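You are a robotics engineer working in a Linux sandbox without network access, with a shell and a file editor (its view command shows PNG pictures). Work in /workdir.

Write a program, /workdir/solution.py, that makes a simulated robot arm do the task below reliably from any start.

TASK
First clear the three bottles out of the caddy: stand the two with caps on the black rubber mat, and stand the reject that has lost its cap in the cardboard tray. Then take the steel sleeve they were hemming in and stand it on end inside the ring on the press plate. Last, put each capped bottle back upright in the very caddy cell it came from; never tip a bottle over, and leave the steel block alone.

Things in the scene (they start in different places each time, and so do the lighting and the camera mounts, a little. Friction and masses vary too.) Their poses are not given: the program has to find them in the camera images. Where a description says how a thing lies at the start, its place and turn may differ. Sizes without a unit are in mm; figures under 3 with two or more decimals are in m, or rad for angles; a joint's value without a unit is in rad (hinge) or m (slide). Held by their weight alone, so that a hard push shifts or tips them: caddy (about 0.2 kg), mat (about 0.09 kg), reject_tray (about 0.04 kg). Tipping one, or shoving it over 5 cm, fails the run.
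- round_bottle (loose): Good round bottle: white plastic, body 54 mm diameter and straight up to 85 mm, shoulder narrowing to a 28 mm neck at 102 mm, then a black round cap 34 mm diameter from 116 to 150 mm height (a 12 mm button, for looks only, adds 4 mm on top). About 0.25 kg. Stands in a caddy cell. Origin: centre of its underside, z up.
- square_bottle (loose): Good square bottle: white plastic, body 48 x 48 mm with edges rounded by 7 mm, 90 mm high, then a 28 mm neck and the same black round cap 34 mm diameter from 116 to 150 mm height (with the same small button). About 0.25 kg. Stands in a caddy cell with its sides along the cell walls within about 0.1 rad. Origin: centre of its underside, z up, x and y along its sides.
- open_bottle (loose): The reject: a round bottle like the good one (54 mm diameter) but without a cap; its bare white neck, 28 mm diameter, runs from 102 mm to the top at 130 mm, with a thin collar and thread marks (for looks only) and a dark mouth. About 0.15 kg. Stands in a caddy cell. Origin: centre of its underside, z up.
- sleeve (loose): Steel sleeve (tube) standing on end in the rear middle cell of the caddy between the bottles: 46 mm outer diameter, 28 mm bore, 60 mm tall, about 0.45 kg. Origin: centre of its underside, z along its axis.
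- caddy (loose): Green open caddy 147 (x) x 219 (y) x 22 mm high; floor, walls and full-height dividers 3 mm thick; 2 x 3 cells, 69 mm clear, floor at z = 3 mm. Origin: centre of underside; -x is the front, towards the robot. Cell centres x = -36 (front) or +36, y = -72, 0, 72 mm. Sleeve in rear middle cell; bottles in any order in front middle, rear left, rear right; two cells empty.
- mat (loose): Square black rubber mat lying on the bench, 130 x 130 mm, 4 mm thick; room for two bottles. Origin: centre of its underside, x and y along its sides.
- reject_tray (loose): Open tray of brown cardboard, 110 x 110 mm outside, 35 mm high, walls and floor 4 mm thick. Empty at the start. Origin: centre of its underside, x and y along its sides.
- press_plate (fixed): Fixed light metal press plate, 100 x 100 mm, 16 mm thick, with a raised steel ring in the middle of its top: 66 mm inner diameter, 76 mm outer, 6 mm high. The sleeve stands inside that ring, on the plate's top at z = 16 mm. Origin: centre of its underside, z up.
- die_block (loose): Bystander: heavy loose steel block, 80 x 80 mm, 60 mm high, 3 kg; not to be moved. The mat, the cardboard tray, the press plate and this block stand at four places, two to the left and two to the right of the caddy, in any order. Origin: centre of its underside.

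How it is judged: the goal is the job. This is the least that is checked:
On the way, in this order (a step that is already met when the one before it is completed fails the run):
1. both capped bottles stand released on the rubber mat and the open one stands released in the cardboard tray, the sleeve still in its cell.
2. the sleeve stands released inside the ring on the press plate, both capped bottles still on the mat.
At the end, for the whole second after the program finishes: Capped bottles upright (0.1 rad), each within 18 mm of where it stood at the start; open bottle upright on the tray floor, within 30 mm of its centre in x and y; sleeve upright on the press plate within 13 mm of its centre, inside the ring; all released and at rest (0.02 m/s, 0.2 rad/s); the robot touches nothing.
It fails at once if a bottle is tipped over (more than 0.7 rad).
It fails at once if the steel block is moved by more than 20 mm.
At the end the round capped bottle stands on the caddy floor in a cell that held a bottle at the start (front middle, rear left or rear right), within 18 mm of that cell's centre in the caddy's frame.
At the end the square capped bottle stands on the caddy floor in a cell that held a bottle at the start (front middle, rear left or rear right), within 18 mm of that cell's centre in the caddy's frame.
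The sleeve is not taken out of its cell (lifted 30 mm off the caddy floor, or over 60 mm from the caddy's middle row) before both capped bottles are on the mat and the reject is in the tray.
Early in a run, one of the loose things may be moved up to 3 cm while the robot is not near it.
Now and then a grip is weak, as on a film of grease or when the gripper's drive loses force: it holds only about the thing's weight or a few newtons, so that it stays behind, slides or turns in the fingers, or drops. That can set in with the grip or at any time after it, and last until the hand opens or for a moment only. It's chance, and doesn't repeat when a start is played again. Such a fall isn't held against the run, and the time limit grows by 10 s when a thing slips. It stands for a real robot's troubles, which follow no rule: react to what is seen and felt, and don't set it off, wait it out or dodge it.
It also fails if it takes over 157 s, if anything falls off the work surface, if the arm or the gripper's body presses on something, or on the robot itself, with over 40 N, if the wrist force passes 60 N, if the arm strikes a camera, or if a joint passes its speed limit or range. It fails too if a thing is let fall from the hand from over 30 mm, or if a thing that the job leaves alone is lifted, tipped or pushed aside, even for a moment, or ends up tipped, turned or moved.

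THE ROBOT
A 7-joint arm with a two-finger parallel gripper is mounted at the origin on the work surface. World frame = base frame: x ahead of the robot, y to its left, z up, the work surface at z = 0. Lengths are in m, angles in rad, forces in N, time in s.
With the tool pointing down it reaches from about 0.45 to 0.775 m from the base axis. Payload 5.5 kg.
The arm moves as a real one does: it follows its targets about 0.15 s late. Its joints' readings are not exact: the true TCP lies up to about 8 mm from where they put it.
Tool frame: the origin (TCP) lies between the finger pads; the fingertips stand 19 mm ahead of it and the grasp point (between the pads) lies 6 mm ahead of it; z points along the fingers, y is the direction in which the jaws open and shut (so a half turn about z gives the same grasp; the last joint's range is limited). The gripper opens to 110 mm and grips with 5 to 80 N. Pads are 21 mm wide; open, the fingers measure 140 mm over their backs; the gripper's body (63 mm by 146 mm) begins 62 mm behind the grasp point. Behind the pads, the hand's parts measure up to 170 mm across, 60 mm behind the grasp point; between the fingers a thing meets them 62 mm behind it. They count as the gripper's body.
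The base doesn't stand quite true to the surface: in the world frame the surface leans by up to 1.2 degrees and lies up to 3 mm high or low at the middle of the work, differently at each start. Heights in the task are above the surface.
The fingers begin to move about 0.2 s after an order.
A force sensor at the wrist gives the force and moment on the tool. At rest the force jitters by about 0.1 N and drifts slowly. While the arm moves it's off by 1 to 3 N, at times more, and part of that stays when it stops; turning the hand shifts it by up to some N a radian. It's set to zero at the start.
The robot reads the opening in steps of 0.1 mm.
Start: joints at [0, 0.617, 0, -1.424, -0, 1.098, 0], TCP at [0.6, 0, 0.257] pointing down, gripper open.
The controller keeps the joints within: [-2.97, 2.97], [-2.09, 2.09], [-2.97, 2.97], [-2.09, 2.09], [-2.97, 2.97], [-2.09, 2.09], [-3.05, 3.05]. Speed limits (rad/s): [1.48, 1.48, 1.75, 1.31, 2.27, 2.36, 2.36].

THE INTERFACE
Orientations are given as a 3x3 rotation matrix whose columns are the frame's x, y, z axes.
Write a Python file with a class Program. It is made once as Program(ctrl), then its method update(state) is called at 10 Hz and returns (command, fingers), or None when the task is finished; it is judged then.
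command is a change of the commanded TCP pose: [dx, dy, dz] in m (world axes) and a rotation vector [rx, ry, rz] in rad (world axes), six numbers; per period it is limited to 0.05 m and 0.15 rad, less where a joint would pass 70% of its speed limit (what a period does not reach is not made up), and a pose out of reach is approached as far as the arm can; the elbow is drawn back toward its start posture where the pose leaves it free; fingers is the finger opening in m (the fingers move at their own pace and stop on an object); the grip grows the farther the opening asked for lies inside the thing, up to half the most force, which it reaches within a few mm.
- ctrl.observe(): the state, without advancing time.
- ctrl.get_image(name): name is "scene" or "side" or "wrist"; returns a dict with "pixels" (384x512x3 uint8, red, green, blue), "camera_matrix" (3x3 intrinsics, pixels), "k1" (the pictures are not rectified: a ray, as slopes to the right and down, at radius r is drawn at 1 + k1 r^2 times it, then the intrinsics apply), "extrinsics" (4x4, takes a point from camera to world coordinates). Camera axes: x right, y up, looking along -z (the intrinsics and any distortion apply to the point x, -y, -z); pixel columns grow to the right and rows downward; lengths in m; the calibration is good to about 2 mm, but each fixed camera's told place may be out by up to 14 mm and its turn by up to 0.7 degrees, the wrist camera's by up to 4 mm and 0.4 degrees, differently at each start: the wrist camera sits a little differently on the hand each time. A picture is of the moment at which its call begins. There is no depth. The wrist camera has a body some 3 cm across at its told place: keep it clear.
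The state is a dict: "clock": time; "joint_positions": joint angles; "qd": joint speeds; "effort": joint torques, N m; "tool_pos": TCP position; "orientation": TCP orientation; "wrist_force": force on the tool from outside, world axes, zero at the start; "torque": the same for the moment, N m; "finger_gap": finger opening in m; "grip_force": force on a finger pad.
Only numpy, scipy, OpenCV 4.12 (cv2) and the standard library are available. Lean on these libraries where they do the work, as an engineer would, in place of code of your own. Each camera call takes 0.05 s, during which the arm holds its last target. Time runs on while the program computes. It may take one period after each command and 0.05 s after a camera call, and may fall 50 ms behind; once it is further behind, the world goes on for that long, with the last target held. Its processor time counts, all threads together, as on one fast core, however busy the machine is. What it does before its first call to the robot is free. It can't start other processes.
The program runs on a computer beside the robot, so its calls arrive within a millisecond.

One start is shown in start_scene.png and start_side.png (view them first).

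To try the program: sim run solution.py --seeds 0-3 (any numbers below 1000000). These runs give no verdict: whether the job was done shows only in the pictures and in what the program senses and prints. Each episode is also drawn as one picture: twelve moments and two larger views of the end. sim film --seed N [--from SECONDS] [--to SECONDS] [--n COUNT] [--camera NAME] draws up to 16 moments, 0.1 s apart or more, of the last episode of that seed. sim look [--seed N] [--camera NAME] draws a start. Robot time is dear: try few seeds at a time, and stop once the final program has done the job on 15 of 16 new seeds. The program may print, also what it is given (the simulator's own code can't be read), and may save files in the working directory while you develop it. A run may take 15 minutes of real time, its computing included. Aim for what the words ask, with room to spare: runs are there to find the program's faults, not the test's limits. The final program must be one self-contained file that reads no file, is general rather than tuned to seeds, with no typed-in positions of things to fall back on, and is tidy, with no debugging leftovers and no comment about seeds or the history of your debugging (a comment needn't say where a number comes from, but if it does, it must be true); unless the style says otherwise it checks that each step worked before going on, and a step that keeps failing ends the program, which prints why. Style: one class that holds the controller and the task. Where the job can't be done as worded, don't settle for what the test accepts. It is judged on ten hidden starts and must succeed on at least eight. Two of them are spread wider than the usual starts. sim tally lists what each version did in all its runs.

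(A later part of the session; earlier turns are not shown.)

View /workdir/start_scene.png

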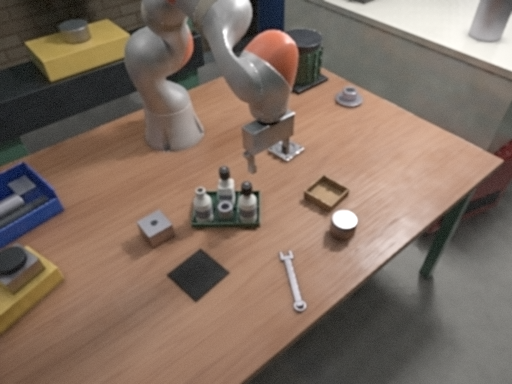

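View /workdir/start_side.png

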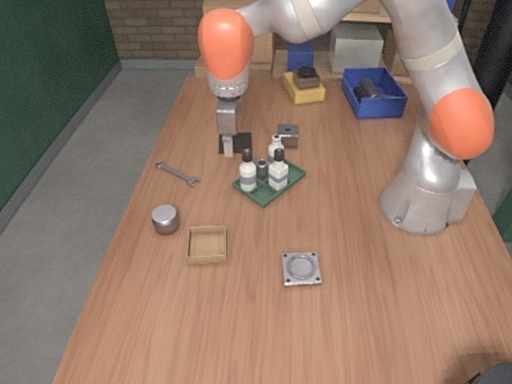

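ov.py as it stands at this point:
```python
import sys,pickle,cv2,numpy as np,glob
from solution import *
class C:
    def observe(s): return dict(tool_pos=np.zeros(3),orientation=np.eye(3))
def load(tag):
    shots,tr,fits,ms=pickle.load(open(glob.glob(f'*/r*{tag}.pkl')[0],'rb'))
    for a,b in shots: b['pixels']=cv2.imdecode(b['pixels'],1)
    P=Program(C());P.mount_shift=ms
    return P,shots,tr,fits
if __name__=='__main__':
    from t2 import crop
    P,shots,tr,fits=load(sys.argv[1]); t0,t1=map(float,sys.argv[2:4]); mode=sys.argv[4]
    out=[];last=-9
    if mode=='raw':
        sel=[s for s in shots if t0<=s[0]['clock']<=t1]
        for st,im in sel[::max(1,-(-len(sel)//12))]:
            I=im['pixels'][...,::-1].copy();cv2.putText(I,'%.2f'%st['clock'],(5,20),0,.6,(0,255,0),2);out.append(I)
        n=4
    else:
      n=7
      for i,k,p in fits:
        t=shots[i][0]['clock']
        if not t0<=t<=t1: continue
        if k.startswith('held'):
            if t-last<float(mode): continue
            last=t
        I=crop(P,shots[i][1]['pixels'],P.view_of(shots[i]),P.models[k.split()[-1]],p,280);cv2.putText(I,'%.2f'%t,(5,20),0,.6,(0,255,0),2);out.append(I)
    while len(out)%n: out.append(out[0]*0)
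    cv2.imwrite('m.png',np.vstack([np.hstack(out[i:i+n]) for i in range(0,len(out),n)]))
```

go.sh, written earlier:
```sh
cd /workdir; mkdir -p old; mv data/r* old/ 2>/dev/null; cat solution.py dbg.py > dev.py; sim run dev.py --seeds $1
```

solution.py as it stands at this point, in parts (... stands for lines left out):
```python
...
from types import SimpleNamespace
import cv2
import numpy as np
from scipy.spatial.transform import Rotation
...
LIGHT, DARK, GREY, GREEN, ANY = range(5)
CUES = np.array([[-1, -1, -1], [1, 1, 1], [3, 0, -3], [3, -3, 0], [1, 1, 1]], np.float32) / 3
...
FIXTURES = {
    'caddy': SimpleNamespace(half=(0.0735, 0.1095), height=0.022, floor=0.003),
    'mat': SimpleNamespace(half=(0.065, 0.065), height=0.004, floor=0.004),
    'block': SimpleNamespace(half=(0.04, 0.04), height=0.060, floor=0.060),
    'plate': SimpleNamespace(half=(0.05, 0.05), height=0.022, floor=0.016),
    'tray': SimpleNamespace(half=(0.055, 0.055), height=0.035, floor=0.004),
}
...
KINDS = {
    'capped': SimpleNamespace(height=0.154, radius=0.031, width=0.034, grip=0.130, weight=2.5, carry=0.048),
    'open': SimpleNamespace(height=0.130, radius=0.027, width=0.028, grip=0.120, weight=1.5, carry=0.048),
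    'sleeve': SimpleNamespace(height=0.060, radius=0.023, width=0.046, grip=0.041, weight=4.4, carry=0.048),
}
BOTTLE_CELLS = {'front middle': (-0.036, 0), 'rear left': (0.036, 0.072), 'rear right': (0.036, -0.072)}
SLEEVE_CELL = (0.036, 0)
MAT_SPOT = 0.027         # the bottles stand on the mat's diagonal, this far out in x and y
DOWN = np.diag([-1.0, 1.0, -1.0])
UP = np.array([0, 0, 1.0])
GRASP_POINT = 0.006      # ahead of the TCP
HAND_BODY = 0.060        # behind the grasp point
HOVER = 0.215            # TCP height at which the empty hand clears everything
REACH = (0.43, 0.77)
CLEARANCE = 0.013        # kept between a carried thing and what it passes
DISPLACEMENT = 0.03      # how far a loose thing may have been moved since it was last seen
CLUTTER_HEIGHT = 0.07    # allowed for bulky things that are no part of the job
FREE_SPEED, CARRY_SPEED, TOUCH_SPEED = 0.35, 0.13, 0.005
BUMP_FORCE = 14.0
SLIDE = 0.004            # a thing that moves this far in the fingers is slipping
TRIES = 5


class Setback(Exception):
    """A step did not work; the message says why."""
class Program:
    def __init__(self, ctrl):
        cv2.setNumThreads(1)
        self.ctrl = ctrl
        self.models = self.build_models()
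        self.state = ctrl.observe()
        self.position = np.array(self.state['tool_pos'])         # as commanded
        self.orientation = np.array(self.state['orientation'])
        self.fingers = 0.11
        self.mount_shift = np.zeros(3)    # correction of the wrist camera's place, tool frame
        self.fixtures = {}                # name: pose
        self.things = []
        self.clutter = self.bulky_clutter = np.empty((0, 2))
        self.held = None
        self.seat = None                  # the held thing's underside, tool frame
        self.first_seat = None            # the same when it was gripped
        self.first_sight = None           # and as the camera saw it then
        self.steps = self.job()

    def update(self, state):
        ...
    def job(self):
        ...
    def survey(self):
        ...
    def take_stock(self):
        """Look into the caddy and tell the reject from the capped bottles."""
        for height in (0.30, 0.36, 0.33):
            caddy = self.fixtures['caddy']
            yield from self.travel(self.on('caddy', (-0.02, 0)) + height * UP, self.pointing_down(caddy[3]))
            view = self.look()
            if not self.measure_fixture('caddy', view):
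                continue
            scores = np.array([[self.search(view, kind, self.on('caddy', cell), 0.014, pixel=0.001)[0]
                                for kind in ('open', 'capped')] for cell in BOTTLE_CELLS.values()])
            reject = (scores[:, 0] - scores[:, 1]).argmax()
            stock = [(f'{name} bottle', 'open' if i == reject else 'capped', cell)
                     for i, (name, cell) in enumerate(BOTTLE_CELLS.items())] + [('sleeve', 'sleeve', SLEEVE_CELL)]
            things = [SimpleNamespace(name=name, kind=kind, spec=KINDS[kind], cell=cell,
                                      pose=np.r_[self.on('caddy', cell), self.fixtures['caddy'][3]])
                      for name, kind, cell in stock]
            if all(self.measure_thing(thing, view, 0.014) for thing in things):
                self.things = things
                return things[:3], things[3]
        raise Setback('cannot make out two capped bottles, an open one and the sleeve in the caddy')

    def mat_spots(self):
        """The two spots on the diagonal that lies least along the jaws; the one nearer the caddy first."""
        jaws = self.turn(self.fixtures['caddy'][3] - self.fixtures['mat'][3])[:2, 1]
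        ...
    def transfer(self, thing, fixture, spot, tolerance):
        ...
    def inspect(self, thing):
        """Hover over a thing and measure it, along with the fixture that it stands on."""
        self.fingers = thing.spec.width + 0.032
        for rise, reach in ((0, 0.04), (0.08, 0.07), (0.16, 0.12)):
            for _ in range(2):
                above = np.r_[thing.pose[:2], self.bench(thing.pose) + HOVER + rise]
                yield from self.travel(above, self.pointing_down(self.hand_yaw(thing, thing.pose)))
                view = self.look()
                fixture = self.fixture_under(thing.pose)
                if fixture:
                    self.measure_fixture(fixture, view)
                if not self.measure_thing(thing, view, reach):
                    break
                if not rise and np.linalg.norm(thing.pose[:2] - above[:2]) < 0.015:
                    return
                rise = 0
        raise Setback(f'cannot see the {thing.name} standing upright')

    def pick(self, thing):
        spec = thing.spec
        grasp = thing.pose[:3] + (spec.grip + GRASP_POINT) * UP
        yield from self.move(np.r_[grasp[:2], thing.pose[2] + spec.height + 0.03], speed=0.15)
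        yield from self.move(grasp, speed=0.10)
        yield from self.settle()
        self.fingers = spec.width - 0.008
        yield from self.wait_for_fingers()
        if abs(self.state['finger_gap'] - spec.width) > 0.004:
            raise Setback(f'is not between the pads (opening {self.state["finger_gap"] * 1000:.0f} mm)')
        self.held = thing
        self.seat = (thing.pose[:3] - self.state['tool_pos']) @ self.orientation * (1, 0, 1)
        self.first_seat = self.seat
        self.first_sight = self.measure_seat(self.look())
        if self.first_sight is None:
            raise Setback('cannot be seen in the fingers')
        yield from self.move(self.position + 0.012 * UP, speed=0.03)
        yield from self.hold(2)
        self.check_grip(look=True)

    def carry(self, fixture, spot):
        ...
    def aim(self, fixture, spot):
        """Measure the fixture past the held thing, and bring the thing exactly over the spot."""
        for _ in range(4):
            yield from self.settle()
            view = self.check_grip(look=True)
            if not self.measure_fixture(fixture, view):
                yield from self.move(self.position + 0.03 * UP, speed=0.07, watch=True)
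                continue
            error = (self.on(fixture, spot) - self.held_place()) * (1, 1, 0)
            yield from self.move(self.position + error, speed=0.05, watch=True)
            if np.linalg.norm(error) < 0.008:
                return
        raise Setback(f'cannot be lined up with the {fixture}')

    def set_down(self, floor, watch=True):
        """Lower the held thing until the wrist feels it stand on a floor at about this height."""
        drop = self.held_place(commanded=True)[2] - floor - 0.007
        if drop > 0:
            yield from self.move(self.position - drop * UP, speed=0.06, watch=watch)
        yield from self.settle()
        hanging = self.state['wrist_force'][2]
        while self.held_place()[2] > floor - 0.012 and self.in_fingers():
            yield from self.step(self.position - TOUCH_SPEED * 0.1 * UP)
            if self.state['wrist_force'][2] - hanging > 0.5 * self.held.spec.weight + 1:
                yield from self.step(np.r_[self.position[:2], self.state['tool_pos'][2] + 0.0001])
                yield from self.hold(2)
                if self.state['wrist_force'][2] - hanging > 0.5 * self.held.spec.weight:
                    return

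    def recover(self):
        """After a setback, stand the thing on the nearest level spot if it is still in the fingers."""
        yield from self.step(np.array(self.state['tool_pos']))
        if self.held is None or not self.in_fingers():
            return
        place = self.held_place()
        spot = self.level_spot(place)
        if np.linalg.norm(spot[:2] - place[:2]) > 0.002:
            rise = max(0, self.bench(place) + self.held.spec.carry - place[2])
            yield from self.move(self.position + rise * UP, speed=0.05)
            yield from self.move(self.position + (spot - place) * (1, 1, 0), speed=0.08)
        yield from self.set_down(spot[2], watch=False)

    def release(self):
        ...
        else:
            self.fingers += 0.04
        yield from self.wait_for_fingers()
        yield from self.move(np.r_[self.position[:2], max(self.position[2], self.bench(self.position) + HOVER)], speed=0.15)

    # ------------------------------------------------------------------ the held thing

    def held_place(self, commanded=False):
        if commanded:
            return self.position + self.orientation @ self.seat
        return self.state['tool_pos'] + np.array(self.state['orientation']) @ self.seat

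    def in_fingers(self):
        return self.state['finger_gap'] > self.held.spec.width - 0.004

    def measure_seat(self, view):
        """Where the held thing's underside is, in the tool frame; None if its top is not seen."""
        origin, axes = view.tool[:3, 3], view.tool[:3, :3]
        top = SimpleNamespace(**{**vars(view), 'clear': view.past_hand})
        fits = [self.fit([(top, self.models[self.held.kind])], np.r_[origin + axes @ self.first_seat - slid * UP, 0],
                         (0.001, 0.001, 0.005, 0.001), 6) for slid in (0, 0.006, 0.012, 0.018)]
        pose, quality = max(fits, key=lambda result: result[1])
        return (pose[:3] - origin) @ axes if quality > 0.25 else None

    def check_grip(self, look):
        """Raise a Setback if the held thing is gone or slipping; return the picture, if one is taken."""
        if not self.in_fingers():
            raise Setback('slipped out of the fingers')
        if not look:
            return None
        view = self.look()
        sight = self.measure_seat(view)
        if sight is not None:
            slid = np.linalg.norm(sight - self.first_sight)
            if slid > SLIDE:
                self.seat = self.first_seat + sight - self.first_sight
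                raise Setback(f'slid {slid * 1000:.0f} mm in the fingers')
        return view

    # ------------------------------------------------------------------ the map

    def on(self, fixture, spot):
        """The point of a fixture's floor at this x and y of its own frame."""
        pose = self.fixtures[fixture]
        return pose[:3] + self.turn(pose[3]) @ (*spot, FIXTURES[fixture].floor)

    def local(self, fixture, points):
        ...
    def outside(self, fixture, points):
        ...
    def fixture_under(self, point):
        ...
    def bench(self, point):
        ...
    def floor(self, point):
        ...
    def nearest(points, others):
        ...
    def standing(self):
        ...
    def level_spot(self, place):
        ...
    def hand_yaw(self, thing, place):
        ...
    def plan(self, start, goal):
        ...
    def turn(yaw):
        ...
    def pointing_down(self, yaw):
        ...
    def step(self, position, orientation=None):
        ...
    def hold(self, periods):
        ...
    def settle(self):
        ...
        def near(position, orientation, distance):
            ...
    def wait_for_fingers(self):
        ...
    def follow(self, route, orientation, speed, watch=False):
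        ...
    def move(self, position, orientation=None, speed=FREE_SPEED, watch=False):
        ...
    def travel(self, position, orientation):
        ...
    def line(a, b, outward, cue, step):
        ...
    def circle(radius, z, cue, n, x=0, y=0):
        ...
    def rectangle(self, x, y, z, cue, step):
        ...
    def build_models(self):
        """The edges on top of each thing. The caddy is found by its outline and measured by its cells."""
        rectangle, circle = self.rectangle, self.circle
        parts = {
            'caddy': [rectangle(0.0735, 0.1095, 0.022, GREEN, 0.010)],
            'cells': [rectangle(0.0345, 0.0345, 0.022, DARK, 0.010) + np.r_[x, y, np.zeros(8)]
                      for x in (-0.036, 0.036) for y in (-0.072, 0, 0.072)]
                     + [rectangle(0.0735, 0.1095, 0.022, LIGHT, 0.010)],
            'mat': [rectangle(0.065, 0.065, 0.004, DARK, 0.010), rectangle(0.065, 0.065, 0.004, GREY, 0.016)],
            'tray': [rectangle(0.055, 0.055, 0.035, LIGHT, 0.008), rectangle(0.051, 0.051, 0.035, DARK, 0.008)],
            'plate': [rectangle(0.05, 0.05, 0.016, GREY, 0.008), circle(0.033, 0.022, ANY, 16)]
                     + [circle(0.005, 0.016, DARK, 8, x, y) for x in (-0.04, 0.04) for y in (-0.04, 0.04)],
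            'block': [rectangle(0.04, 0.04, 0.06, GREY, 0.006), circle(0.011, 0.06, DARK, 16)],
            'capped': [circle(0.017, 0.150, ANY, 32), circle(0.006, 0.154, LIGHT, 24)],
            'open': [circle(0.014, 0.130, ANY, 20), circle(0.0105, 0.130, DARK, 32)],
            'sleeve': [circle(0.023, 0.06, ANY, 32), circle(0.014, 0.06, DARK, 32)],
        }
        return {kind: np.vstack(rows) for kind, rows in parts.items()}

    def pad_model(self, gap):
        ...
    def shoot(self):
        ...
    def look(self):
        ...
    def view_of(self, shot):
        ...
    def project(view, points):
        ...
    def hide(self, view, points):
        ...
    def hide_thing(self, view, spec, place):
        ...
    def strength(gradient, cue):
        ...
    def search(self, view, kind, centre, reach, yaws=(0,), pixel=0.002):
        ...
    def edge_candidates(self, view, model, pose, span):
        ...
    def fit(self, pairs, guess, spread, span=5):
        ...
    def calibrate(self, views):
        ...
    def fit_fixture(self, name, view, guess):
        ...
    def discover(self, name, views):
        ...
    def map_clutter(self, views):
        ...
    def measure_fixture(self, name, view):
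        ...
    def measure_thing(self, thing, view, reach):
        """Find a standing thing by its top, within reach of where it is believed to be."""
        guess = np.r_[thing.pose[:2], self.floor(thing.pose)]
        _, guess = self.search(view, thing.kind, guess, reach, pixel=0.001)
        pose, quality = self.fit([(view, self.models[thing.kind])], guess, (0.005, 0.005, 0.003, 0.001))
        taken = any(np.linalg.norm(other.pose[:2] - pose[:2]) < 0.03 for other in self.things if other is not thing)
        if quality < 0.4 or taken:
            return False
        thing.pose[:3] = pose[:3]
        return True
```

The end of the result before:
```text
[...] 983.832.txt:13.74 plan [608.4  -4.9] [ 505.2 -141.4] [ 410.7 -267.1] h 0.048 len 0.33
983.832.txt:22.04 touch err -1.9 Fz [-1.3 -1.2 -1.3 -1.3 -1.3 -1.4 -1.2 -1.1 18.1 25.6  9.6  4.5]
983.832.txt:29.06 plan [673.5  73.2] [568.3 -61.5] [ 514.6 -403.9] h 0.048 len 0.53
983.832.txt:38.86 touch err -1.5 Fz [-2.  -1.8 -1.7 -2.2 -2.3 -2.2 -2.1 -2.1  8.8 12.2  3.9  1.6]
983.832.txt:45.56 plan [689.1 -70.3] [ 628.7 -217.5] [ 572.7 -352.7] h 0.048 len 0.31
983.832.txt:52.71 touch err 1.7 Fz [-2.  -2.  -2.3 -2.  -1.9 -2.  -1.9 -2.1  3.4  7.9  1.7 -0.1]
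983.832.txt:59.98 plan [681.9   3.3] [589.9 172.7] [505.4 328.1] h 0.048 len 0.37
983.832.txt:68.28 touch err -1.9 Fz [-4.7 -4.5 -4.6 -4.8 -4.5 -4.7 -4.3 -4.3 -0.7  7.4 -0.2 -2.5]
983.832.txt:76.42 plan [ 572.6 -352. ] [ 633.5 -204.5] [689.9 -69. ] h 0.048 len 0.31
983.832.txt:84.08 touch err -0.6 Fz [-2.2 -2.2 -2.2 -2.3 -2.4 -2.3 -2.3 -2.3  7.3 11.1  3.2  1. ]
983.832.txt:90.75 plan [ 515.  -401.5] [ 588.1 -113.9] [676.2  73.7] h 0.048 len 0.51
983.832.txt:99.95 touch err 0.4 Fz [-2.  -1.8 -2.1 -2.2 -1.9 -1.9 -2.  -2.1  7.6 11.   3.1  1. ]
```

```bash
cd /workdir; sim film --seed 3 --from 30.4 --to 33.4 --n 16 --camera wrist; sim film --seed 3 --from 30.4 --to 33.4 --n 16 --camera scene; grep -E "^(2[5-9]|3)" data/r*981.996.txt; python3 ov.py 982.747 0 100 3
```

View /workdir/m.png

```text
picture: /workdir/pics/part_0_3.png
picture: /workdir/pics/part_1_3.png
26.18 fixture caddy True [0.66, 0.66] [ 551.8 -108.7   -1.5 -116.8] d [-0.7  0.4 -2.   1.9]
26.18 thing rear left bottle open True 0.76 [ 590.7  -42.9    0.4 -116.8] d [-1.4 -1.8 -1.2  0. ] caddy [31.  69.9]
28.32   seat [0.19, 0.13, 0.26, 0.2] [ -0.2  -0.2 135.9] gap 27.7 F 38.5 [-0.  -0.8 -1.5]
29.38   seat [0.18, 0.15, 0.29, 0.2] [ -0.   -0.2 136.2] gap 27.7 F 38.5 [-0.3 -0.1 -1.9]
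29.50 plan [590.7 -42.9] [516.2 -71.1] [ 490.3 -317.6] h 0.048 len 0.34
29.85   seat [0.16, 0.15, 0.26, 0.12] [ -0.2  -0.2 135.9] gap 27.7 F 38.5 [-0.  -0.  -2.4]
30.20   seat [0.19, 0.16, 0.29, 0.17] [ -0.   -0.2 136.3] gap 27.7 F 38.5 [-0.2 -0.3 -2.1]
30.55   seat [0.19, 0.2, 0.29, 0.21] [ -0.1  -0.2 136.1] gap 27.7 F 38.5 [-0.2 -0.3 -2.1]
30.90   seat [0.19, 0.17, 0.26, 0.21] [  0.   -0.2 136.4] gap 27.7 F 38.5 [ 1.1 -0.1 -1.5]
31.25   seat [0.17, 0.16, 0.31, 0.17] [ -0.1  -0.2 136. ] gap 27.7 F 38.5 [-0.3  1.1 -1.4]
31.60   seat [0.69, 0.18, 0.3, 0.17] [ -0.4  -0.6 122.4] gap 27.7 F 38.5 [-0.2  0.5 -1.9]
31.60 RECOVER
```

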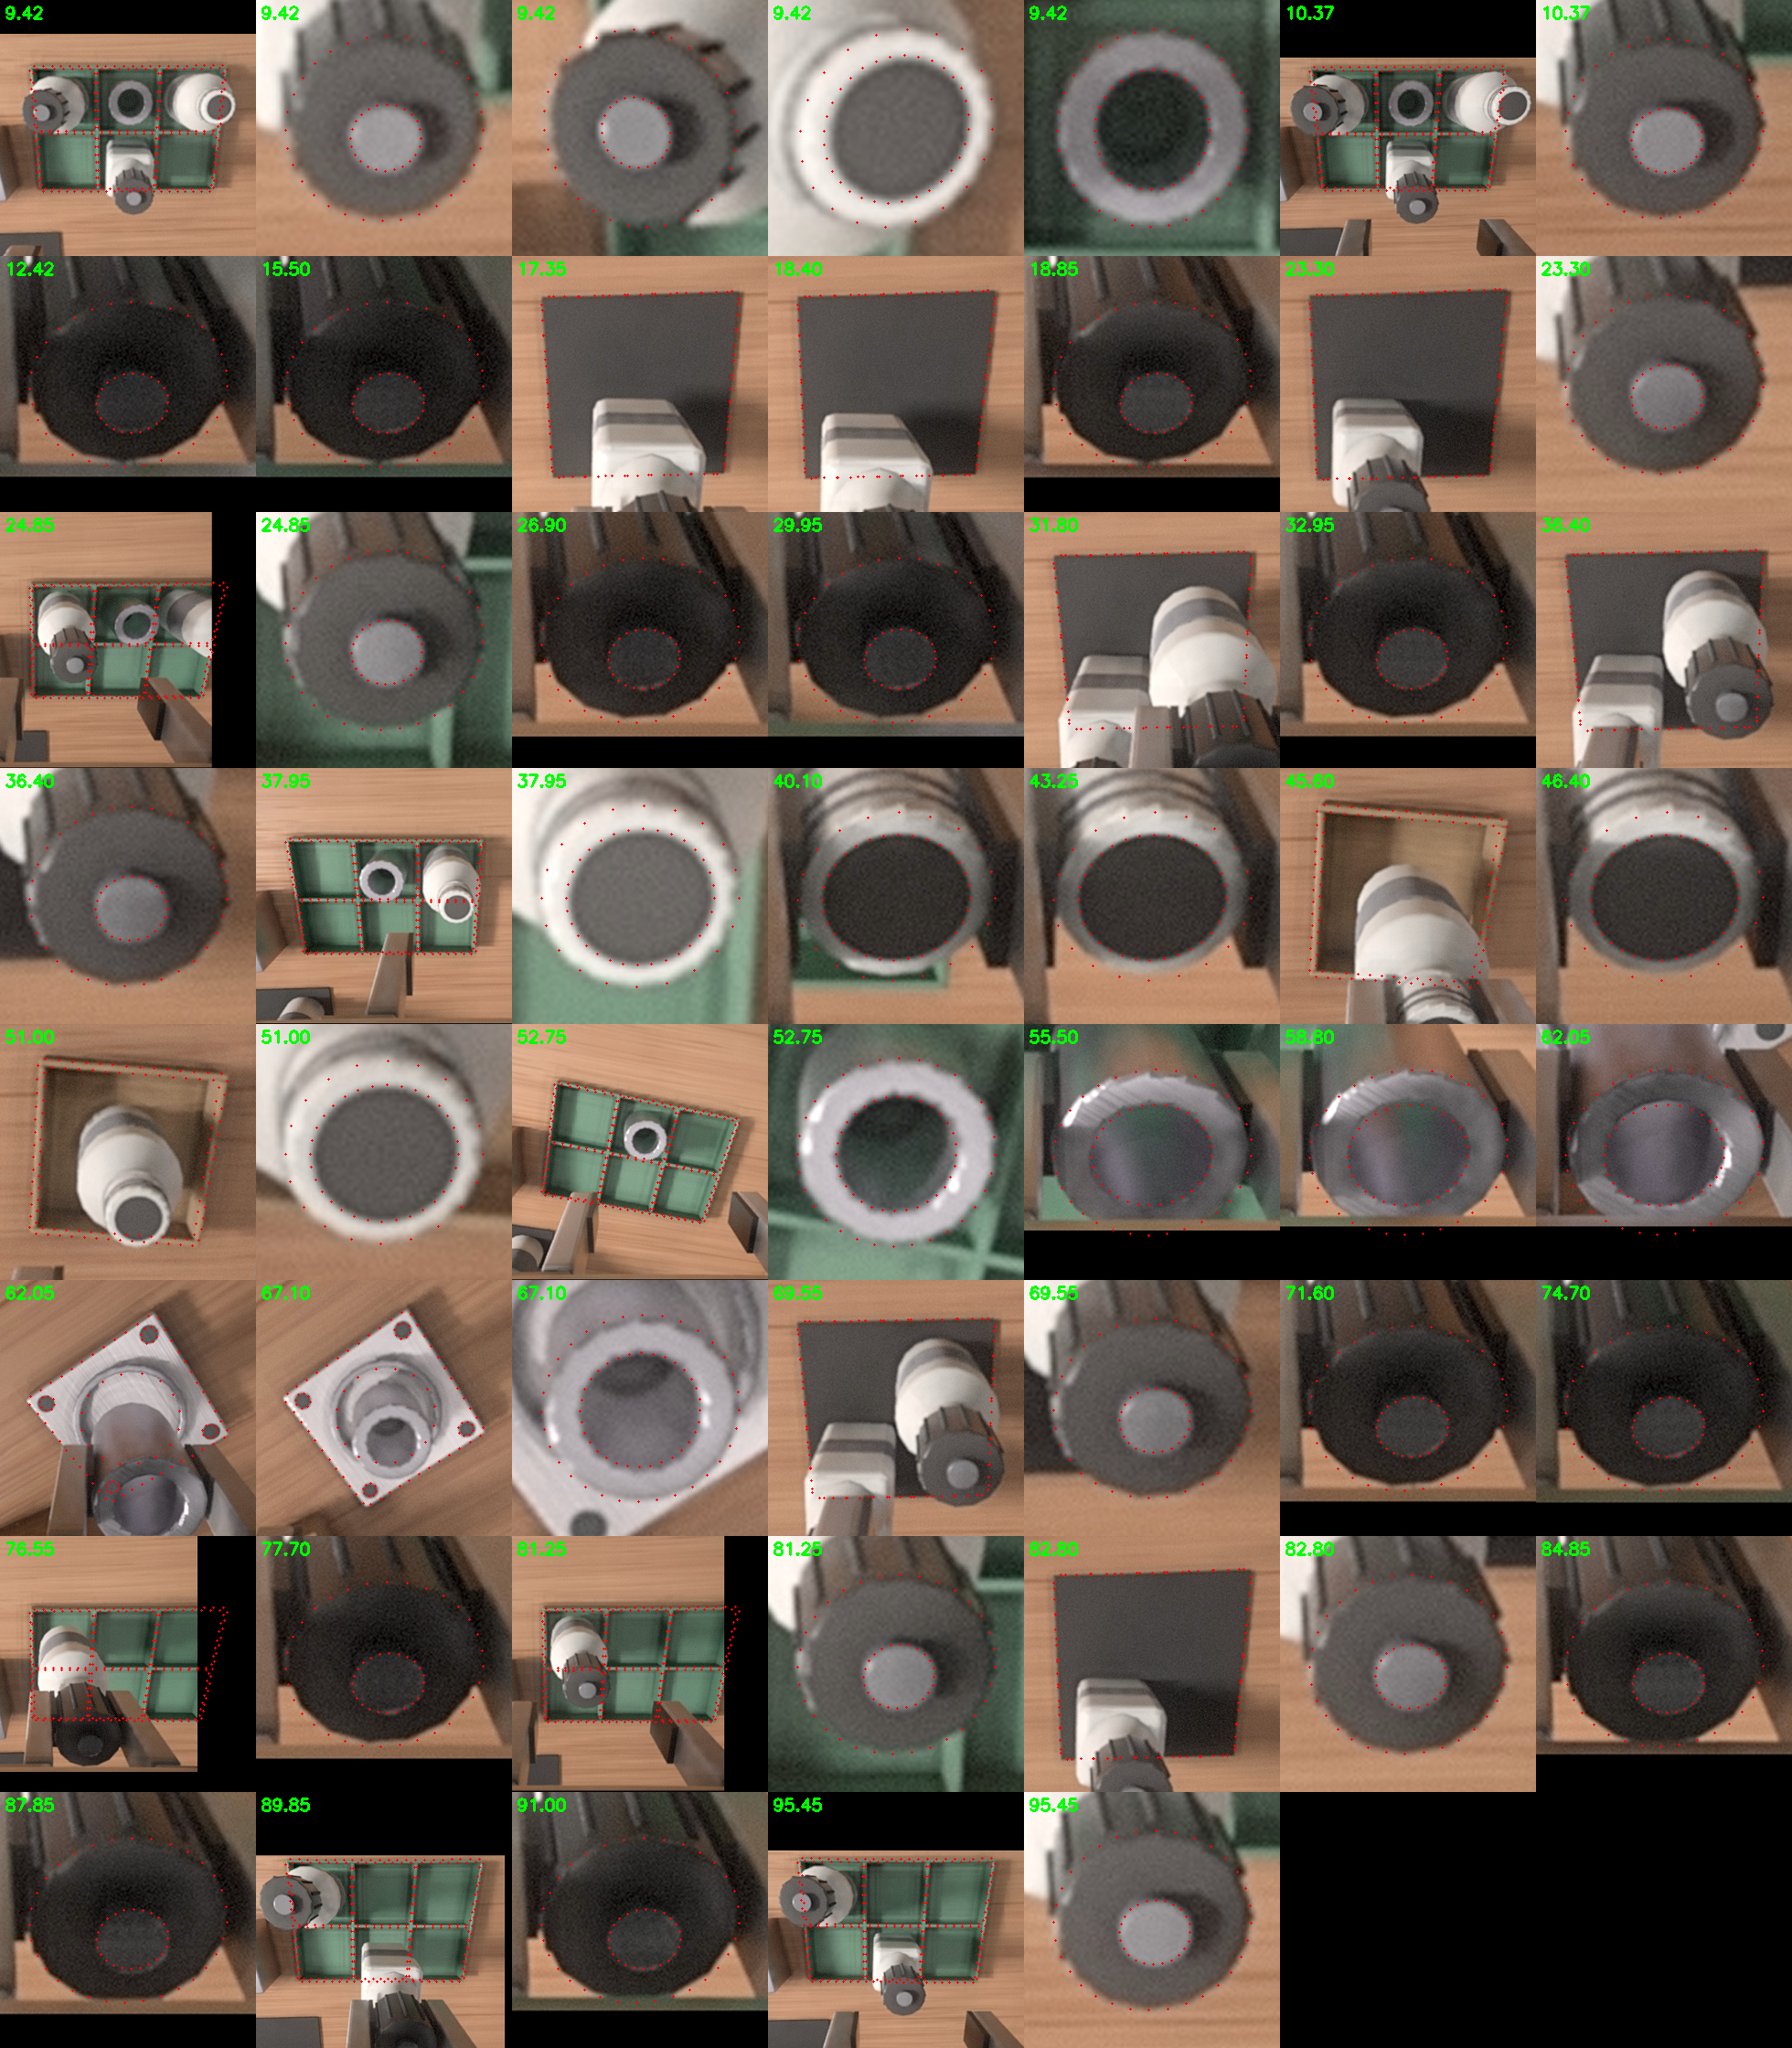

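```bash
cd /workdir; python3 - <<'E'
s=open('solution.py').read()
def rep(a,b):
    global s
    assert s.count(a)==1,a
    s=s.replace(a,b)
a=s.index("    def measure_seat"); b=s.index("    def check_grip")
s=s[:a]+'''    def measure_seat(self, view, slides):
        """Fit the held thing's top, starting this far down from where it was gripped.

        Returns its underside in the tool frame, and the quality of the fit."""
        origin, axes = view.tool[:3, 3], view.tool[:3, :3]
        pairs = [(SimpleNamespace(**{**vars(view), 'clear': view.past_hand}), self.models[self.held.kind])]
        pose, quality = max((self.fit(pairs, np.r_[origin + axes @ self.first_seat - slide * UP, 0],
                                      (0.001, 0.001, 0.005, 0.001)) for slide in slides), key=lambda result: result[1])
        return (pose[:3] - origin) @ axes, quality

'''+s[b:]
rep("""        self.first_sight = self.measure_seat(self.look())
        if self.first_sight is None:
            raise Setback('cannot be seen in the fingers')
""","""        self.first_sight = self.measure_seat(self.look(), np.arange(-0.006, 0.005, 0.002))
        if self.first_sight[1] < 0.15:
            raise Setback('cannot be seen in the fingers')
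""")
a=s.index("        view = self.look()\n        sight"); b=s.index("    # ------------------------------------------------------------------ the map")
s=s[:a]+'''        view = self.look()
        slide = self.measure_slide(view)
        if np.linalg.norm(slide) > SLIDE:
            self.seat = self.first_seat + slide
            raise Setback(f'slid {np.linalg.norm(slide) * 1000:.0f} mm in the fingers')
        return view

    def measure_slide(self, view):
        """How far the held thing has moved in the tool frame; zero unless the picture clearly says otherwise."""
        first, first_quality = self.first_sight
        unmoved = first[2] - self.first_seat[2]
        seat, quality = self.measure_seat(view, [unmoved])
        if quality < 0.7 * first_quality:
            moved, better = self.measure_seat(view, unmoved + np.arange(0.003, 0.034, 0.003))
            if better > 1.4 * quality:
                seat, quality = moved, better
        return seat - first if quality > max(0.25, 0.55 * first_quality) else np.zeros(3)

'''+s[b:]
a=s.index("    def set_down"); b=s.index("        yield from self.settle()\n        hanging")
s=s[:a]+'''    def set_down(self, floor, watch=True):
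        """Lower the held thing until the wrist feels it stand on a floor at about this height.

        The last stretch is made with a lighter grip, which yields if the thing lands early."""
        yield from self.lower_to(floor + 0.026, watch)
        self.fingers = self.state['finger_gap'] - LIGHT_SQUEEZE
        yield from self.hold(1)
        yield from self.lower_to(floor + 0.006, watch)
'''+s[b:]
rep('''    def recover(self):''','''    def lower_to(self, height, watch):
        drop = (self.position + self.orientation @ self.seat)[2] - height
        if drop > 0:
            yield from self.move(self.position - drop * UP, speed=0.06, watch=watch)

    def recover(self):''')
rep('''    def held_place(self, commanded=False):
        if commanded:
            return self.position + self.orientation @ self.seat
''','''    def held_place(self):
''')
rep("self.fingers = spec.width - 0.008","self.fingers = spec.width - FIRM_SQUEEZE")
rep("BUMP_FORCE =","FIRM_SQUEEZE, LIGHT_SQUEEZE = 0.010, 0.003    # how far inside the thing the opening is asked for\nBUMP_FORCE =")
rep("> self.held.spec.width - 0.004","> self.held.spec.width - 0.0032")
rep("circle(0.017, 0.150, ANY, 32)","circle(0.0165, 0.150, ANY, 32)")
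rep("circle(0.014, 0.130, ANY, 20), circle(0.0105, 0.130, DARK, 32)","circle(0.0135, 0.130, ANY, 20), circle(0.0105, 0.131, DARK, 32)")
rep("(0.005, 0.005, 0.003, 0.001))","(0.005, 0.005, 0.0015, 0.001))")
rep("# and as the camera saw it then","# and as the camera saw it then, with the quality of that fit")
rep("""        return self.state['finger_gap'] > self.held.spec.width - 0.0032""","""        return self.state['finger_gap'] > self.grip_gap - 0.002""")
rep("""        self.held = thing
""","""        self.held, self.grip_gap = thing, self.state['finger_gap']
""")
rep("""        self.seat = None  ""","""        self.grip_gap = None              # the opening on the held thing
        self.seat = None  """)
open('solution.py','w').write(s)
d=open('dbg.py').read()
a=d.index("    def measure_seat"); b=d.index("    def plan")
d=d[:a]+'''    def measure_seat(s,v,sl):
        r=super().measure_seat(v,sl); s.P('  seat',len(sl),'q%.2f'%r[1],r[0]*1000,s.first_seat*1000,'gap %.1f F %.1f'%(s.state['finger_gap']*1000,s.state['grip_force']),np.array(s.state['wrist_force']))
        s.fits.append((len(s.shots)-1,'held '+s.held.kind,np.r_[v.tool[:3,3]+v.tool[:3,:3]@r[0],0])); return r
'''+d[b:]
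open('dbg.py','w').write(d)
E
bash go.sh 3,6,7,8,0,9; grep -H -E "slow|touch|RECOV|False|seat (6|11)" data/r*.txt | cut -c14-200
```

```text
seed 3: ran (105.69 s, 1.79 s of it while the program computed)
  peaks (forces smoothed over 0.04 s; joint_speed as a share of its limit): {'wrist_N': 17.22, 'joint_speed': 0.35}
  printed:
    tag 1799218239.270
    24.0 s: the front middle bottle stands on the mat
    41.5 s: the rear left bottle stands on the tray
    57.1 s: the rear right bottle stands on the mat
    72.2 s: the sleeve stands on the plate
    88.2 s: the rear right bottle stands on the caddy
    104.0 s: the front middle bottle stands on the caddy
    Done at 104.0 s
seed 6: ran (99.67 s, 1.62 s of it while the program computed)
  peaks (forces smoothed over 0.04 s; joint_speed as a share of its limit): {'wrist_N': 29.23, 'joint_speed': 0.44}
  printed:
    tag 1799218244.362
    22.1 s: the front middle bottle stands on the tray
    37.5 s: the rear left bottle stands on the mat
    51.4 s: the rear right bottle stands on the mat
    67.3 s: the sleeve stands on the plate
    83.0 s: the rear right bottle stands on the caddy
    98.0 s: the rear left bottle stands on the caddy
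    Done at 98.0 s
seed 7: ran (106.47 s, 1.62 s of it while the program computed)
  peaks (forces smoothed over 0.04 s; joint_speed as a share of its limit): {'wrist_N': 34.94, 'joint_speed': 0.7}
  printed:
    tag 1799218243.102
    23.7 s: the front middle bottle stands on the mat
    39.4 s: the rear left bottle stands on the tray
    55.2 s: the rear right bottle stands on the mat
    70.9 s: the sleeve stands on the plate
    87.6 s: the rear right bottle stands on the caddy
    104.8 s: the front middle bottle stands on the caddy
    Done at 104.8 s
seed 8: ran (106.49 s, 1.74 s of it while the program computed)
  peaks (forces smoothed over 0.04 s; joint_speed as a share of its limit): {'wrist_N': 20.96, 'joint_speed': 0.58}
  printed:
    tag 1799218245.233
    25.6 s: the front middle bottle stands on the mat
    40.5 s: the rear left bottle stands on the tray
    55.3 s: the rear right bottle stands on the mat
    70.5 s: the sleeve stands on the plate
    86.6 s: the rear right bottle stands on the caddy
    105.0 s: the front middle bottle stands on the caddy
    Done at 105.0 s
seed 0: ran (105.82 s, 1.18 s of it while the program computed)
  peaks (forces smoothed over 0.04 s; joint_speed as a share of its limit): {'wrist_N': 22.24, 'joint_speed': 0.39}
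  printed:
    tag 1799218402.204
    24.3 s: the front middle bottle stands on the tray
    41.2 s: the rear left bottle stands on the mat
    56.9 s: the rear right bottle stands on the mat
    72.0 s: the sleeve stands on the plate
    89.0 s: the rear right bottle stands on the caddy
    104.3 s: the rear left bottle stands on the caddy
    Done at 104.3 s
seed 9: ran (106.62 s, 1.32 s of it while the program computed)
  peaks (forces smoothed over 0.04 s; joint_speed as a share of its limit): {'wrist_N': 18.2, 'joint_speed': 0.56}
  printed:
    tag 1799218411.378
    23.9 s: the front middle bottle stands on the tray
    40.7 s: the rear left bottle stands on the mat
    58.5 s: the rear right bottle stands on the mat
    74.0 s: the sleeve stands on the plate
    88.9 s: the rear right bottle stands on the caddy
    105.0 s: the rear left bottle stands on the caddy
    Done at 105.0 s
seed 0 drawn, picture: /workdir/pics/film_20_0.png
seed 3 drawn, picture: /workdir/pics/film_20_3.png
seed 6 drawn, picture: /workdir/pics/film_20_6.png
seed 7 drawn, picture: /workdir/pics/film_20_7.png
seed 8 drawn, picture: /workdir/pics/film_20_8.png
seed 9 drawn, picture: /workdir/pics/film_20_9.png
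6 run
239.270.txt:11.97   seat 6 q0.69 [ -0.8   0.  134.5] [  0.  -0. 136.] gap 32.6 F 40.0 [-0.2 -0.1 -0.4]
239.270.txt:22.43 touch err 1.3 Fz [-2.4 -2.4 -2.4 -2.3 -2.1 -2.  -2.  -2.5  4.1  8.3  1.9  0.1]
239.270.txt:27.88   seat 6 q0.80 [ -0.3  -0.5 123.6] [ -0.   0. 126.] gap 27.6 F 40.7 [-0.2 -0.5 -1.9]
239.270.txt:39.65 touch err -4.1 Fz [ 0.5  4.2 -0.8 -1.3  0.4  4.1 -0.4 -1.1  0.3  4.  -0.6 -0.9]
239.270.txt:44.80   seat 6 q0.66 [ -0.5  -0.2 134.3] [ -0.   0. 136.] gap 33.4 F 40.0 [ 0.2 -0.2 -0.8]
239.270.txt:55.50 touch err -1.2 Fz [-2.9 -2.9 -2.9 -3.  -3.  -3.4 -3.3 -3.4  4.2  8.8  2.1  0.1]
239.270.txt:61.65   seat 6 q0.24 [-0. -0. 45.] [ 0.  0. 47.] gap 45.8 F 40.0 [-0.1 -0.5  0.5]
239.270.txt:70.03 touch err -2.1 Fz [-4.6 -4.6 -4.5 -4.9 -4.7 -4.7 -4.7 -4.5  6.8 10.5  2.9  0.4]
239.270.txt:76.58   seat 6 q0.74 [ -0.6  -0.4 133.8] [ -0.  -0. 136.] gap 33.4 F 40.0 [-0.  -0.   0.1]
239.270.txt:86.45 touch err 0.8 Fz [-3.1 -3.2 -3.3 -3.2 -3.5 -3.2 -2.9 -3.   5.5 11.2  3.   0.3]
239.270.txt:92.30   seat 6 q0.67 [ -0.9  -0.4 133.4] [ -0.    0.  135.9] gap 32.5 F 40.0 [-0.  -0.6 -1.7]
239.270.txt:102.30 touch err -2.0 Fz [-2.4 -2.  -2.2 -2.2 -2.4 -2.5 -2.7 -2.3 11.5 16.5  4.5  1.4]
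243.102.txt:12.01   seat 6 q0.68 [ -0.7  -0.2 134.6] [ -0.1  -0.  135.9] gap 32.6 F 39.9 [ 0.3 -0.6 -2.2]
243.102.txt:22.13 touch err 1.9 Fz [-2.5 -2.5 -2.3 -2.4 -2.3 -2.5 -2.8 -2.7  6.1  9.2  2.5  0.5]
243.102.txt:27.78   seat 6 q0.83 [ -0.1  -0.5 124.4] [ -0.1   0.  125.9] gap 27.6 F 39.7 [ 0.  -0.3 -1.8]
243.102.txt:37.74 touch err -3.6 Fz [-1.8 -1.7 -1.6 -1.6 -1.7 -1.9 -1.7 -1.6  9.  14.4  4.1  1.1]
243.102.txt:42.59   seat 6 q0.64 [ -0.2  -0.1 135.7] [ -0.   0. 136.] gap 33.4 F 39.9 [-0.1 -0.6 -1.1]
243.102.txt:53.62 touch err 0.5 Fz [-2.8 -2.7 -3.  -3.  -3.  -3.  -2.6 -2.7  9.3 13.7  4.4  1.7]
243.102.txt:59.98   seat 6 q0.27 [ 0.1 -0.6 47.3] [ 0.  0. 47.] gap 45.7 F 39.9 [ 0.1 -0.1  0.6]
243.102.txt:68.67 touch err -0.5 Fz [-4.5 -4.4 -4.4 -4.7 -4.7 -4.6 -4.8 -2.9 23.  35.4 12.8  5.2]
243.102.txt:72.83 slow settle 0.9
243.102.txt:74.92   seat 6 q0.71 [ -0.4  -0.4 134.8] [  0.   0. 136.] gap 33.4 F 39.9 [ 0.4 -0.8  0. ]
243.102.txt:85.93 touch err -1.0 Fz [-2.6 -2.6 -2.7 -2.6 -2.2 -2.  -2.2 -1.7 13.2 18.3  6.4  2.6]
243.102.txt:92.08   seat 6 q0.54 [ -0.7  -0.6 133.7] [ -0.    0.  135.9] gap 32.5 F 39.9 [ 0.1 -0.8 -1.6]
243.102.txt:103.14 touch err -2.2 Fz [-2.7 -2.7 -2.8 -2.4 -2.1 -2.2 -2.4 -2.1  8.8 14.6  3.8  0.8]
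244.362.txt:12.05   seat 6 q0.81 [ -0.   -0.  125.9] [ -0.  -0. 126.] gap 27.5 F 40.0 [-0.4  0.1  0.2]
244.362.txt:20.40 touch err -1.0 Fz [-1.2 -1.1 -1.2 -1.1 -1.1 -1.2 -1.  -0.8 10.9 16.4  5.3  2.1]
244.362.txt:25.75   seat 6 q0.62 [ -0.4   0.  135.4] [  0.  -0. 136.] gap 32.6 F 40.0 [-0.5  0.6  0.8]
244.362.txt:35.92 touch err -0.1 Fz [-2.3 -2.5 -2.2 -2.2 -2.1 -2.2 -2.3 -2.5  9.9 16.1  4.9  1.9]
244.362.txt:41.17   seat 6 q0.77 [  0.    0.3 136.5] [ -0.  -0. 136.] gap 33.4 F 40.0 [-0.3  0.4 -0.3]
244.362.txt:49.76 touch err 1.0 Fz [-2.8 -2.8 -2.9 -3.  -3.  -2.9 -3.  -3.1 19.3 29.3  9.5  3.8]
244.362.txt:55.81   seat 6 q0.41 [-0.1 -0.1 47.6] [ 0. -0. 47.] gap 45.5 F 40.0 [ 0.4 -0.3  0.3]
244.362.txt:59.23   seat 11 q0.27 [ 0.4 -0.3 48.1] [ 0. -0. 47.] gap 45.5 F 40.0 [ 0.4 -0.9 -4.8]
244.362.txt:59.58   seat 11 q0.18 [ 0.1  0.4 47.4] [ 0. -0. 47.] gap 45.5 F 40.0 [-0.4 -0.3 -4.8]
244.362.txt:59.92   seat 11 q0.17 [ 0.3  0.4 48.8] [ 0. -0. 47.] gap 45.5 F 40.0 [-0.8  0.3 -5. ]
244.362.txt:60.27   seat 11 q0.15 [ 0.2  0.5 48.8] [ 0. -0. 47.] gap 45.5 F 40.0 [-1.3 -0.  -4.6]
244.362.txt:60.62   seat 11 q0.17 [ 0.1  0.2 60.6] [ 0. -0. 47.] gap 45.5 F 40.0 [-1.4  0.1 -4.5]
244.362.txt:60.98   seat 11 q0.13 [ 0.  -0.3 60.7] [ 0. -0. 47.] gap 45.5 F 40.0 [-1.1 -0.1 -4.2]
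244.362.txt:61.33   seat 11 q0.15 [-0.1  0.2 60.1] [ 0. -0. 47.] gap 45.5 F 40.0 [-1.9  0.1 -4. ]
244.362.txt:61.67   seat 11 q0.16 [ 0.1  0.2 49.7] [ 0. -0. 47.] gap 45.5 F 40.0 [-2.1  1.3 -4.4]
244.362.txt:61.92   seat 11 q0.16 [-0.   0.2 60.5] [ 0. -0. 47.] gap 45.5 F 40.0 [-2.3  0.3 -4.5]
244.362.txt:62.38   seat 11 q0.14 [-0.2 -0.2 60.2] [ 0. -0. 47.] gap 45.5 F 40.0 [-2.   0.4 -4.3]
244.362.txt:63.02   seat 11 q0.13 [-0.1  0.  60.2] [ 0. -0. 47.] gap 45.5 F 40.0 [-1.7  0.3 -3.5]
244.362.txt:63.38   seat 11 q0.15 [ 0.5  0.1 61.4] [ 0. -0. 47.] gap 45.5 F 40.0 [-2.1  0.2 -4.8]
244.362.txt:65.08 touch err 0.7 Fz [-4.5 -4.6 -4.1 -4.3 -4.3 -4.5 -4.2 -4.4  4.  14.5  2.5 -1.3]
244.362.txt:72.03   seat 6 q0.74 [ -0.2   0.1 135.5] [ -0.  -0. 136.] gap 33.4 F 40.0 [-0.2  0.2  0.1]
244.362.txt:81.34 touch err -2.5 Fz [-2.6 -2.5 -2.5 -2.6 -2.5 -2.6 -2.9 -2.8 14.4 20.3  7.1  3.2]
244.362.txt:86.69   seat 6 q0.50 [ -0.3   0.  135.6] [  0.   0. 136.] gap 32.5 F 40.0 [-0.7  0.4  0.6]
244.362.txt:96.31 touch err 1.4 Fz [-2.1 -1.9 -1.9 -2.2 -2.2 -2.1 -2.1 -2.   9.7 15.9  4.5  1.3]
245.233.txt:12.49   seat 6 q0.72 [ -0.3   0.4 135.1] [ -0.   0. 136.] gap 32.6 F 40.0 [-0.3  0.2 -1. ]
245.233.txt:23.99 touch err 0.6 Fz [-2.1 -2.1 -2.  -2.1 -2.3 -2.4 -2.4 -2.2  0.7  4.9  0.5 -0.6]
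245.233.txt:29.94   seat 6 q0.83 [  0.    0.1 125.7] [ -0.   0. 126.] gap 27.5 F 40.0 [-0.5  0.3  0.1]
245.233.txt:38.75 touch err -0.7 Fz [-1.6 -1.5 -1.4 -1.5 -1.6 -1.2 -1.3 -1.2  5.5  9.5  2.7  0.5]
245.233.txt:44.45   seat 6 q0.69 [ -0.    0.3 135.8] [ -0.  -0. 136.] gap 33.4 F 40.0 [-0.2  0.9  0.5]
245.233.txt:53.71 touch err 0.9 Fz [-2.4 -2.3 -2.4 -2.4 -2.5 -2.6 -2.9 -3.   5.4  8.7  2.4  0.7]
245.233.txt:60.06   seat 6 q0.40 [ 0.1 -0.2 47. ] [-0. -0. 47.] gap 45.0 F 40.0 [ 0.4 -0.3  0.7]
245.233.txt:64.21   seat 11 q0.25 [-0.1 -0.4 48.1] [-0. -0. 47.] gap 45.0 F 40.0 [ 1.8 -0.3 -4.3]
245.233.txt:64.56   seat 11 q0.24 [-0.4 -0.1 48.2] [-0. -0. 47.] gap 45.0 F 40.0 [ 2.6 -0.4 -4.3]
245.233.txt:65.01   seat 11 q0.27 [-0.4 -0.3 47.9] [-0. -0. 47.] gap 45.0 F 40.0 [ 2.1 -0.2 -4.1]
245.233.txt:65.46   seat 11 q0.26 [-0.3 -0.3 48. ] [-0. -0. 47.] gap 45.0 F 40.0 [ 2.4 -0.2 -4.6]
245.233.txt:66.11   seat 11 q0.28 [-0.3 -0.4 47.9] [-0. -0. 47.] gap 45.0 F 40.0 [ 1.9 -0.6 -4. ]
245.233.txt:68.26 touch err 0.3 Fz [-4.4 -4.4 -4.3 -4.5 -4.7 -4.4 -4.7 -4.5 10.6 21.7  5.9  0.9]
245.233.txt:75.31   seat 6 q0.63 [ -0.3   0.5 135. ] [ -0.  -0. 136.] gap 33.4 F 40.0 [-0.2  0.5 -0.1]
245.233.txt:84.89 touch err -0.6 Fz [-2.6 -2.4 -2.4 -2.8 -2.5 -2.4 -2.7 -2.5 12.  19.6  6.3  2.3]
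245.233.txt:90.44   seat 6 q0.62 [ -0.3   0.4 135.1] [ -0.  -0. 136.] gap 32.5 F 40.0 [-0.2  0.4  0.2]
245.233.txt:103.28 touch err -1.4 Fz [ 5.8 -0.5 -2.  -0.3  5.7 -0.7 -2.1 -0.7 12.6 19.1  5.8  1.8]
402.204.txt:11.74   seat 6 q0.81 [  0.3  -0.4 126. ] [  0.  -0. 126.] gap 27.5 F 40.0 [ 1.1 -0.5  0.5]
402.204.txt:22.61 touch err -1.1 Fz [-2.  -2.2 -2.2 -2.  -1.7 -1.8 -1.8 -2.1  5.4  9.6  2.9  0.8]
402.204.txt:28.56   seat 6 q0.74 [ -0.5  -0.6 134.3] [ -0.   0. 136.] gap 33.4 F 39.9 [ 1.5 -0.5 -0.9]
402.204.txt:39.48 touch err -0.5 Fz [-1.9 -2.1 -2.1 -2.2 -2.2 -2.1 -2.2 -2.  14.6 22.2  7.7  3.6]
402.204.txt:45.53   seat 6 q0.72 [ -0.2   0.2 136.4] [ -0.  -0. 136.] gap 32.6 F 40.0 [ 1.8 -0.4 -0.8]
402.204.txt:55.34 touch err 2.2 Fz [-2.3 -2.5 -2.4 -2.6 -2.6 -2.7 -2.8 -2.8  0.8  9.   1.3 -0.9]
402.204.txt:61.59   seat 6 q0.35 [-0.   0.1 46.6] [-0.  0. 47.] gap 45.9 F 40.0 [ 0.6 -0.7  1. ]
402.204.txt:69.80 touch err -0.4 Fz [-4.6 -4.6 -4.5 -4.4 -4.5 -4.6 -4.7 -4.5  0.8  7.1  0.5 -1.6]
402.204.txt:76.65   seat 6 q0.74 [ -0.5  -0.5 134.8] [ -0.  -0. 136.] gap 32.6 F 40.0 [ 1.5  0.1 -0.1]
402.204.txt:87.33 touch err -2.9 Fz [-2.8 -3.  -2.6 -2.7 -2.8 -2.7 -2.6 -2.2 13.5 17.6  5.6  2.3]
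402.204.txt:93.38   seat 6 q0.66 [ -0.3  -0.6 134.6] [  0.  -0. 136.] gap 33.4 F 39.9 [ 1.9 -0.3  0.6]
402.204.txt:102.60 touch err 2.8 Fz [-2.  -1.9 -2.1 -2.3 -2.1 -2.2 -2.2 -2.   6.6 11.9  3.2  0.7]
411.378.txt:12.03   seat 6 q0.73 [  0.2   0.3 125.5] [  0.   0. 126.] gap 27.5 F 40.0 [-0.3 -0.5  0.2]
411.378.txt:22.19 touch err -0.5 Fz [-1.9 -2.5 -2.3 -1.8 -1.9 -2.  -2.  -2.   8.1 11.5  3.5  1.3]
411.378.txt:27.94   seat 6 q0.67 [  0.2   0.6 135.4] [ -0.   0. 136.] gap 33.4 F 39.9 [ 0.2 -0.3 -1.1]
411.378.txt:39.12 touch err -0.3 Fz [-3.  -3.  -2.9 -3.1 -3.  -3.1 -3.  -3.1  1.7 10.2  2.  -0.5]
411.378.txt:45.27   seat 6 q0.67 [ -0.3   0.5 134.3] [ -0.   -0.  135.9] gap 32.5 F 40.0 [-0.  -0.1 -1.7]
411.378.txt:56.83 touch err -3.5 Fz [-2.4 -2.5 -2.5 -2.5 -2.5 -2.7 -2.5 -2.7 12.  17.4  5.5  2.3]
411.378.txt:63.27   seat 6 q0.37 [ 0.1 -0.2 46.6] [-0.  0. 47.] gap 45.4 F 40.0 [-0.5  0.2  0. ]
411.378.txt:71.80 touch err 1.1 Fz [-4.8 -4.8 -5.  -5.1 -4.7 -4.4 -4.3 -4.5  2.5  6.8  1.2 -0.7]
411.378.txt:77.55   seat 6 q0.68 [  0.2   0.7 136.5] [ -0.   0. 136.] gap 32.6 F 40.0 [-0.4 -0.1 -1.5]
411.378.txt:87.28 touch err 4.3 Fz [-2.1 -2.5 -2.4 -2.7 -2.2 -2.5 -2.5 -2.6  6.  11.4  2.6  0.3]
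411.378.txt:93.33   seat 6 q0.79 [  0.    0.5 135.3] [ -0.  -0. 136.] gap 33.4 F 40.0 [-0.5 -0.2 -1. ]
411.378.txt:103.34 touch err 1.3 Fz [-3.2 -2.9 -3.1 -3.1 -3.  -2.9 -2.9 -3.   7.  13.   3.8  1.5]
```

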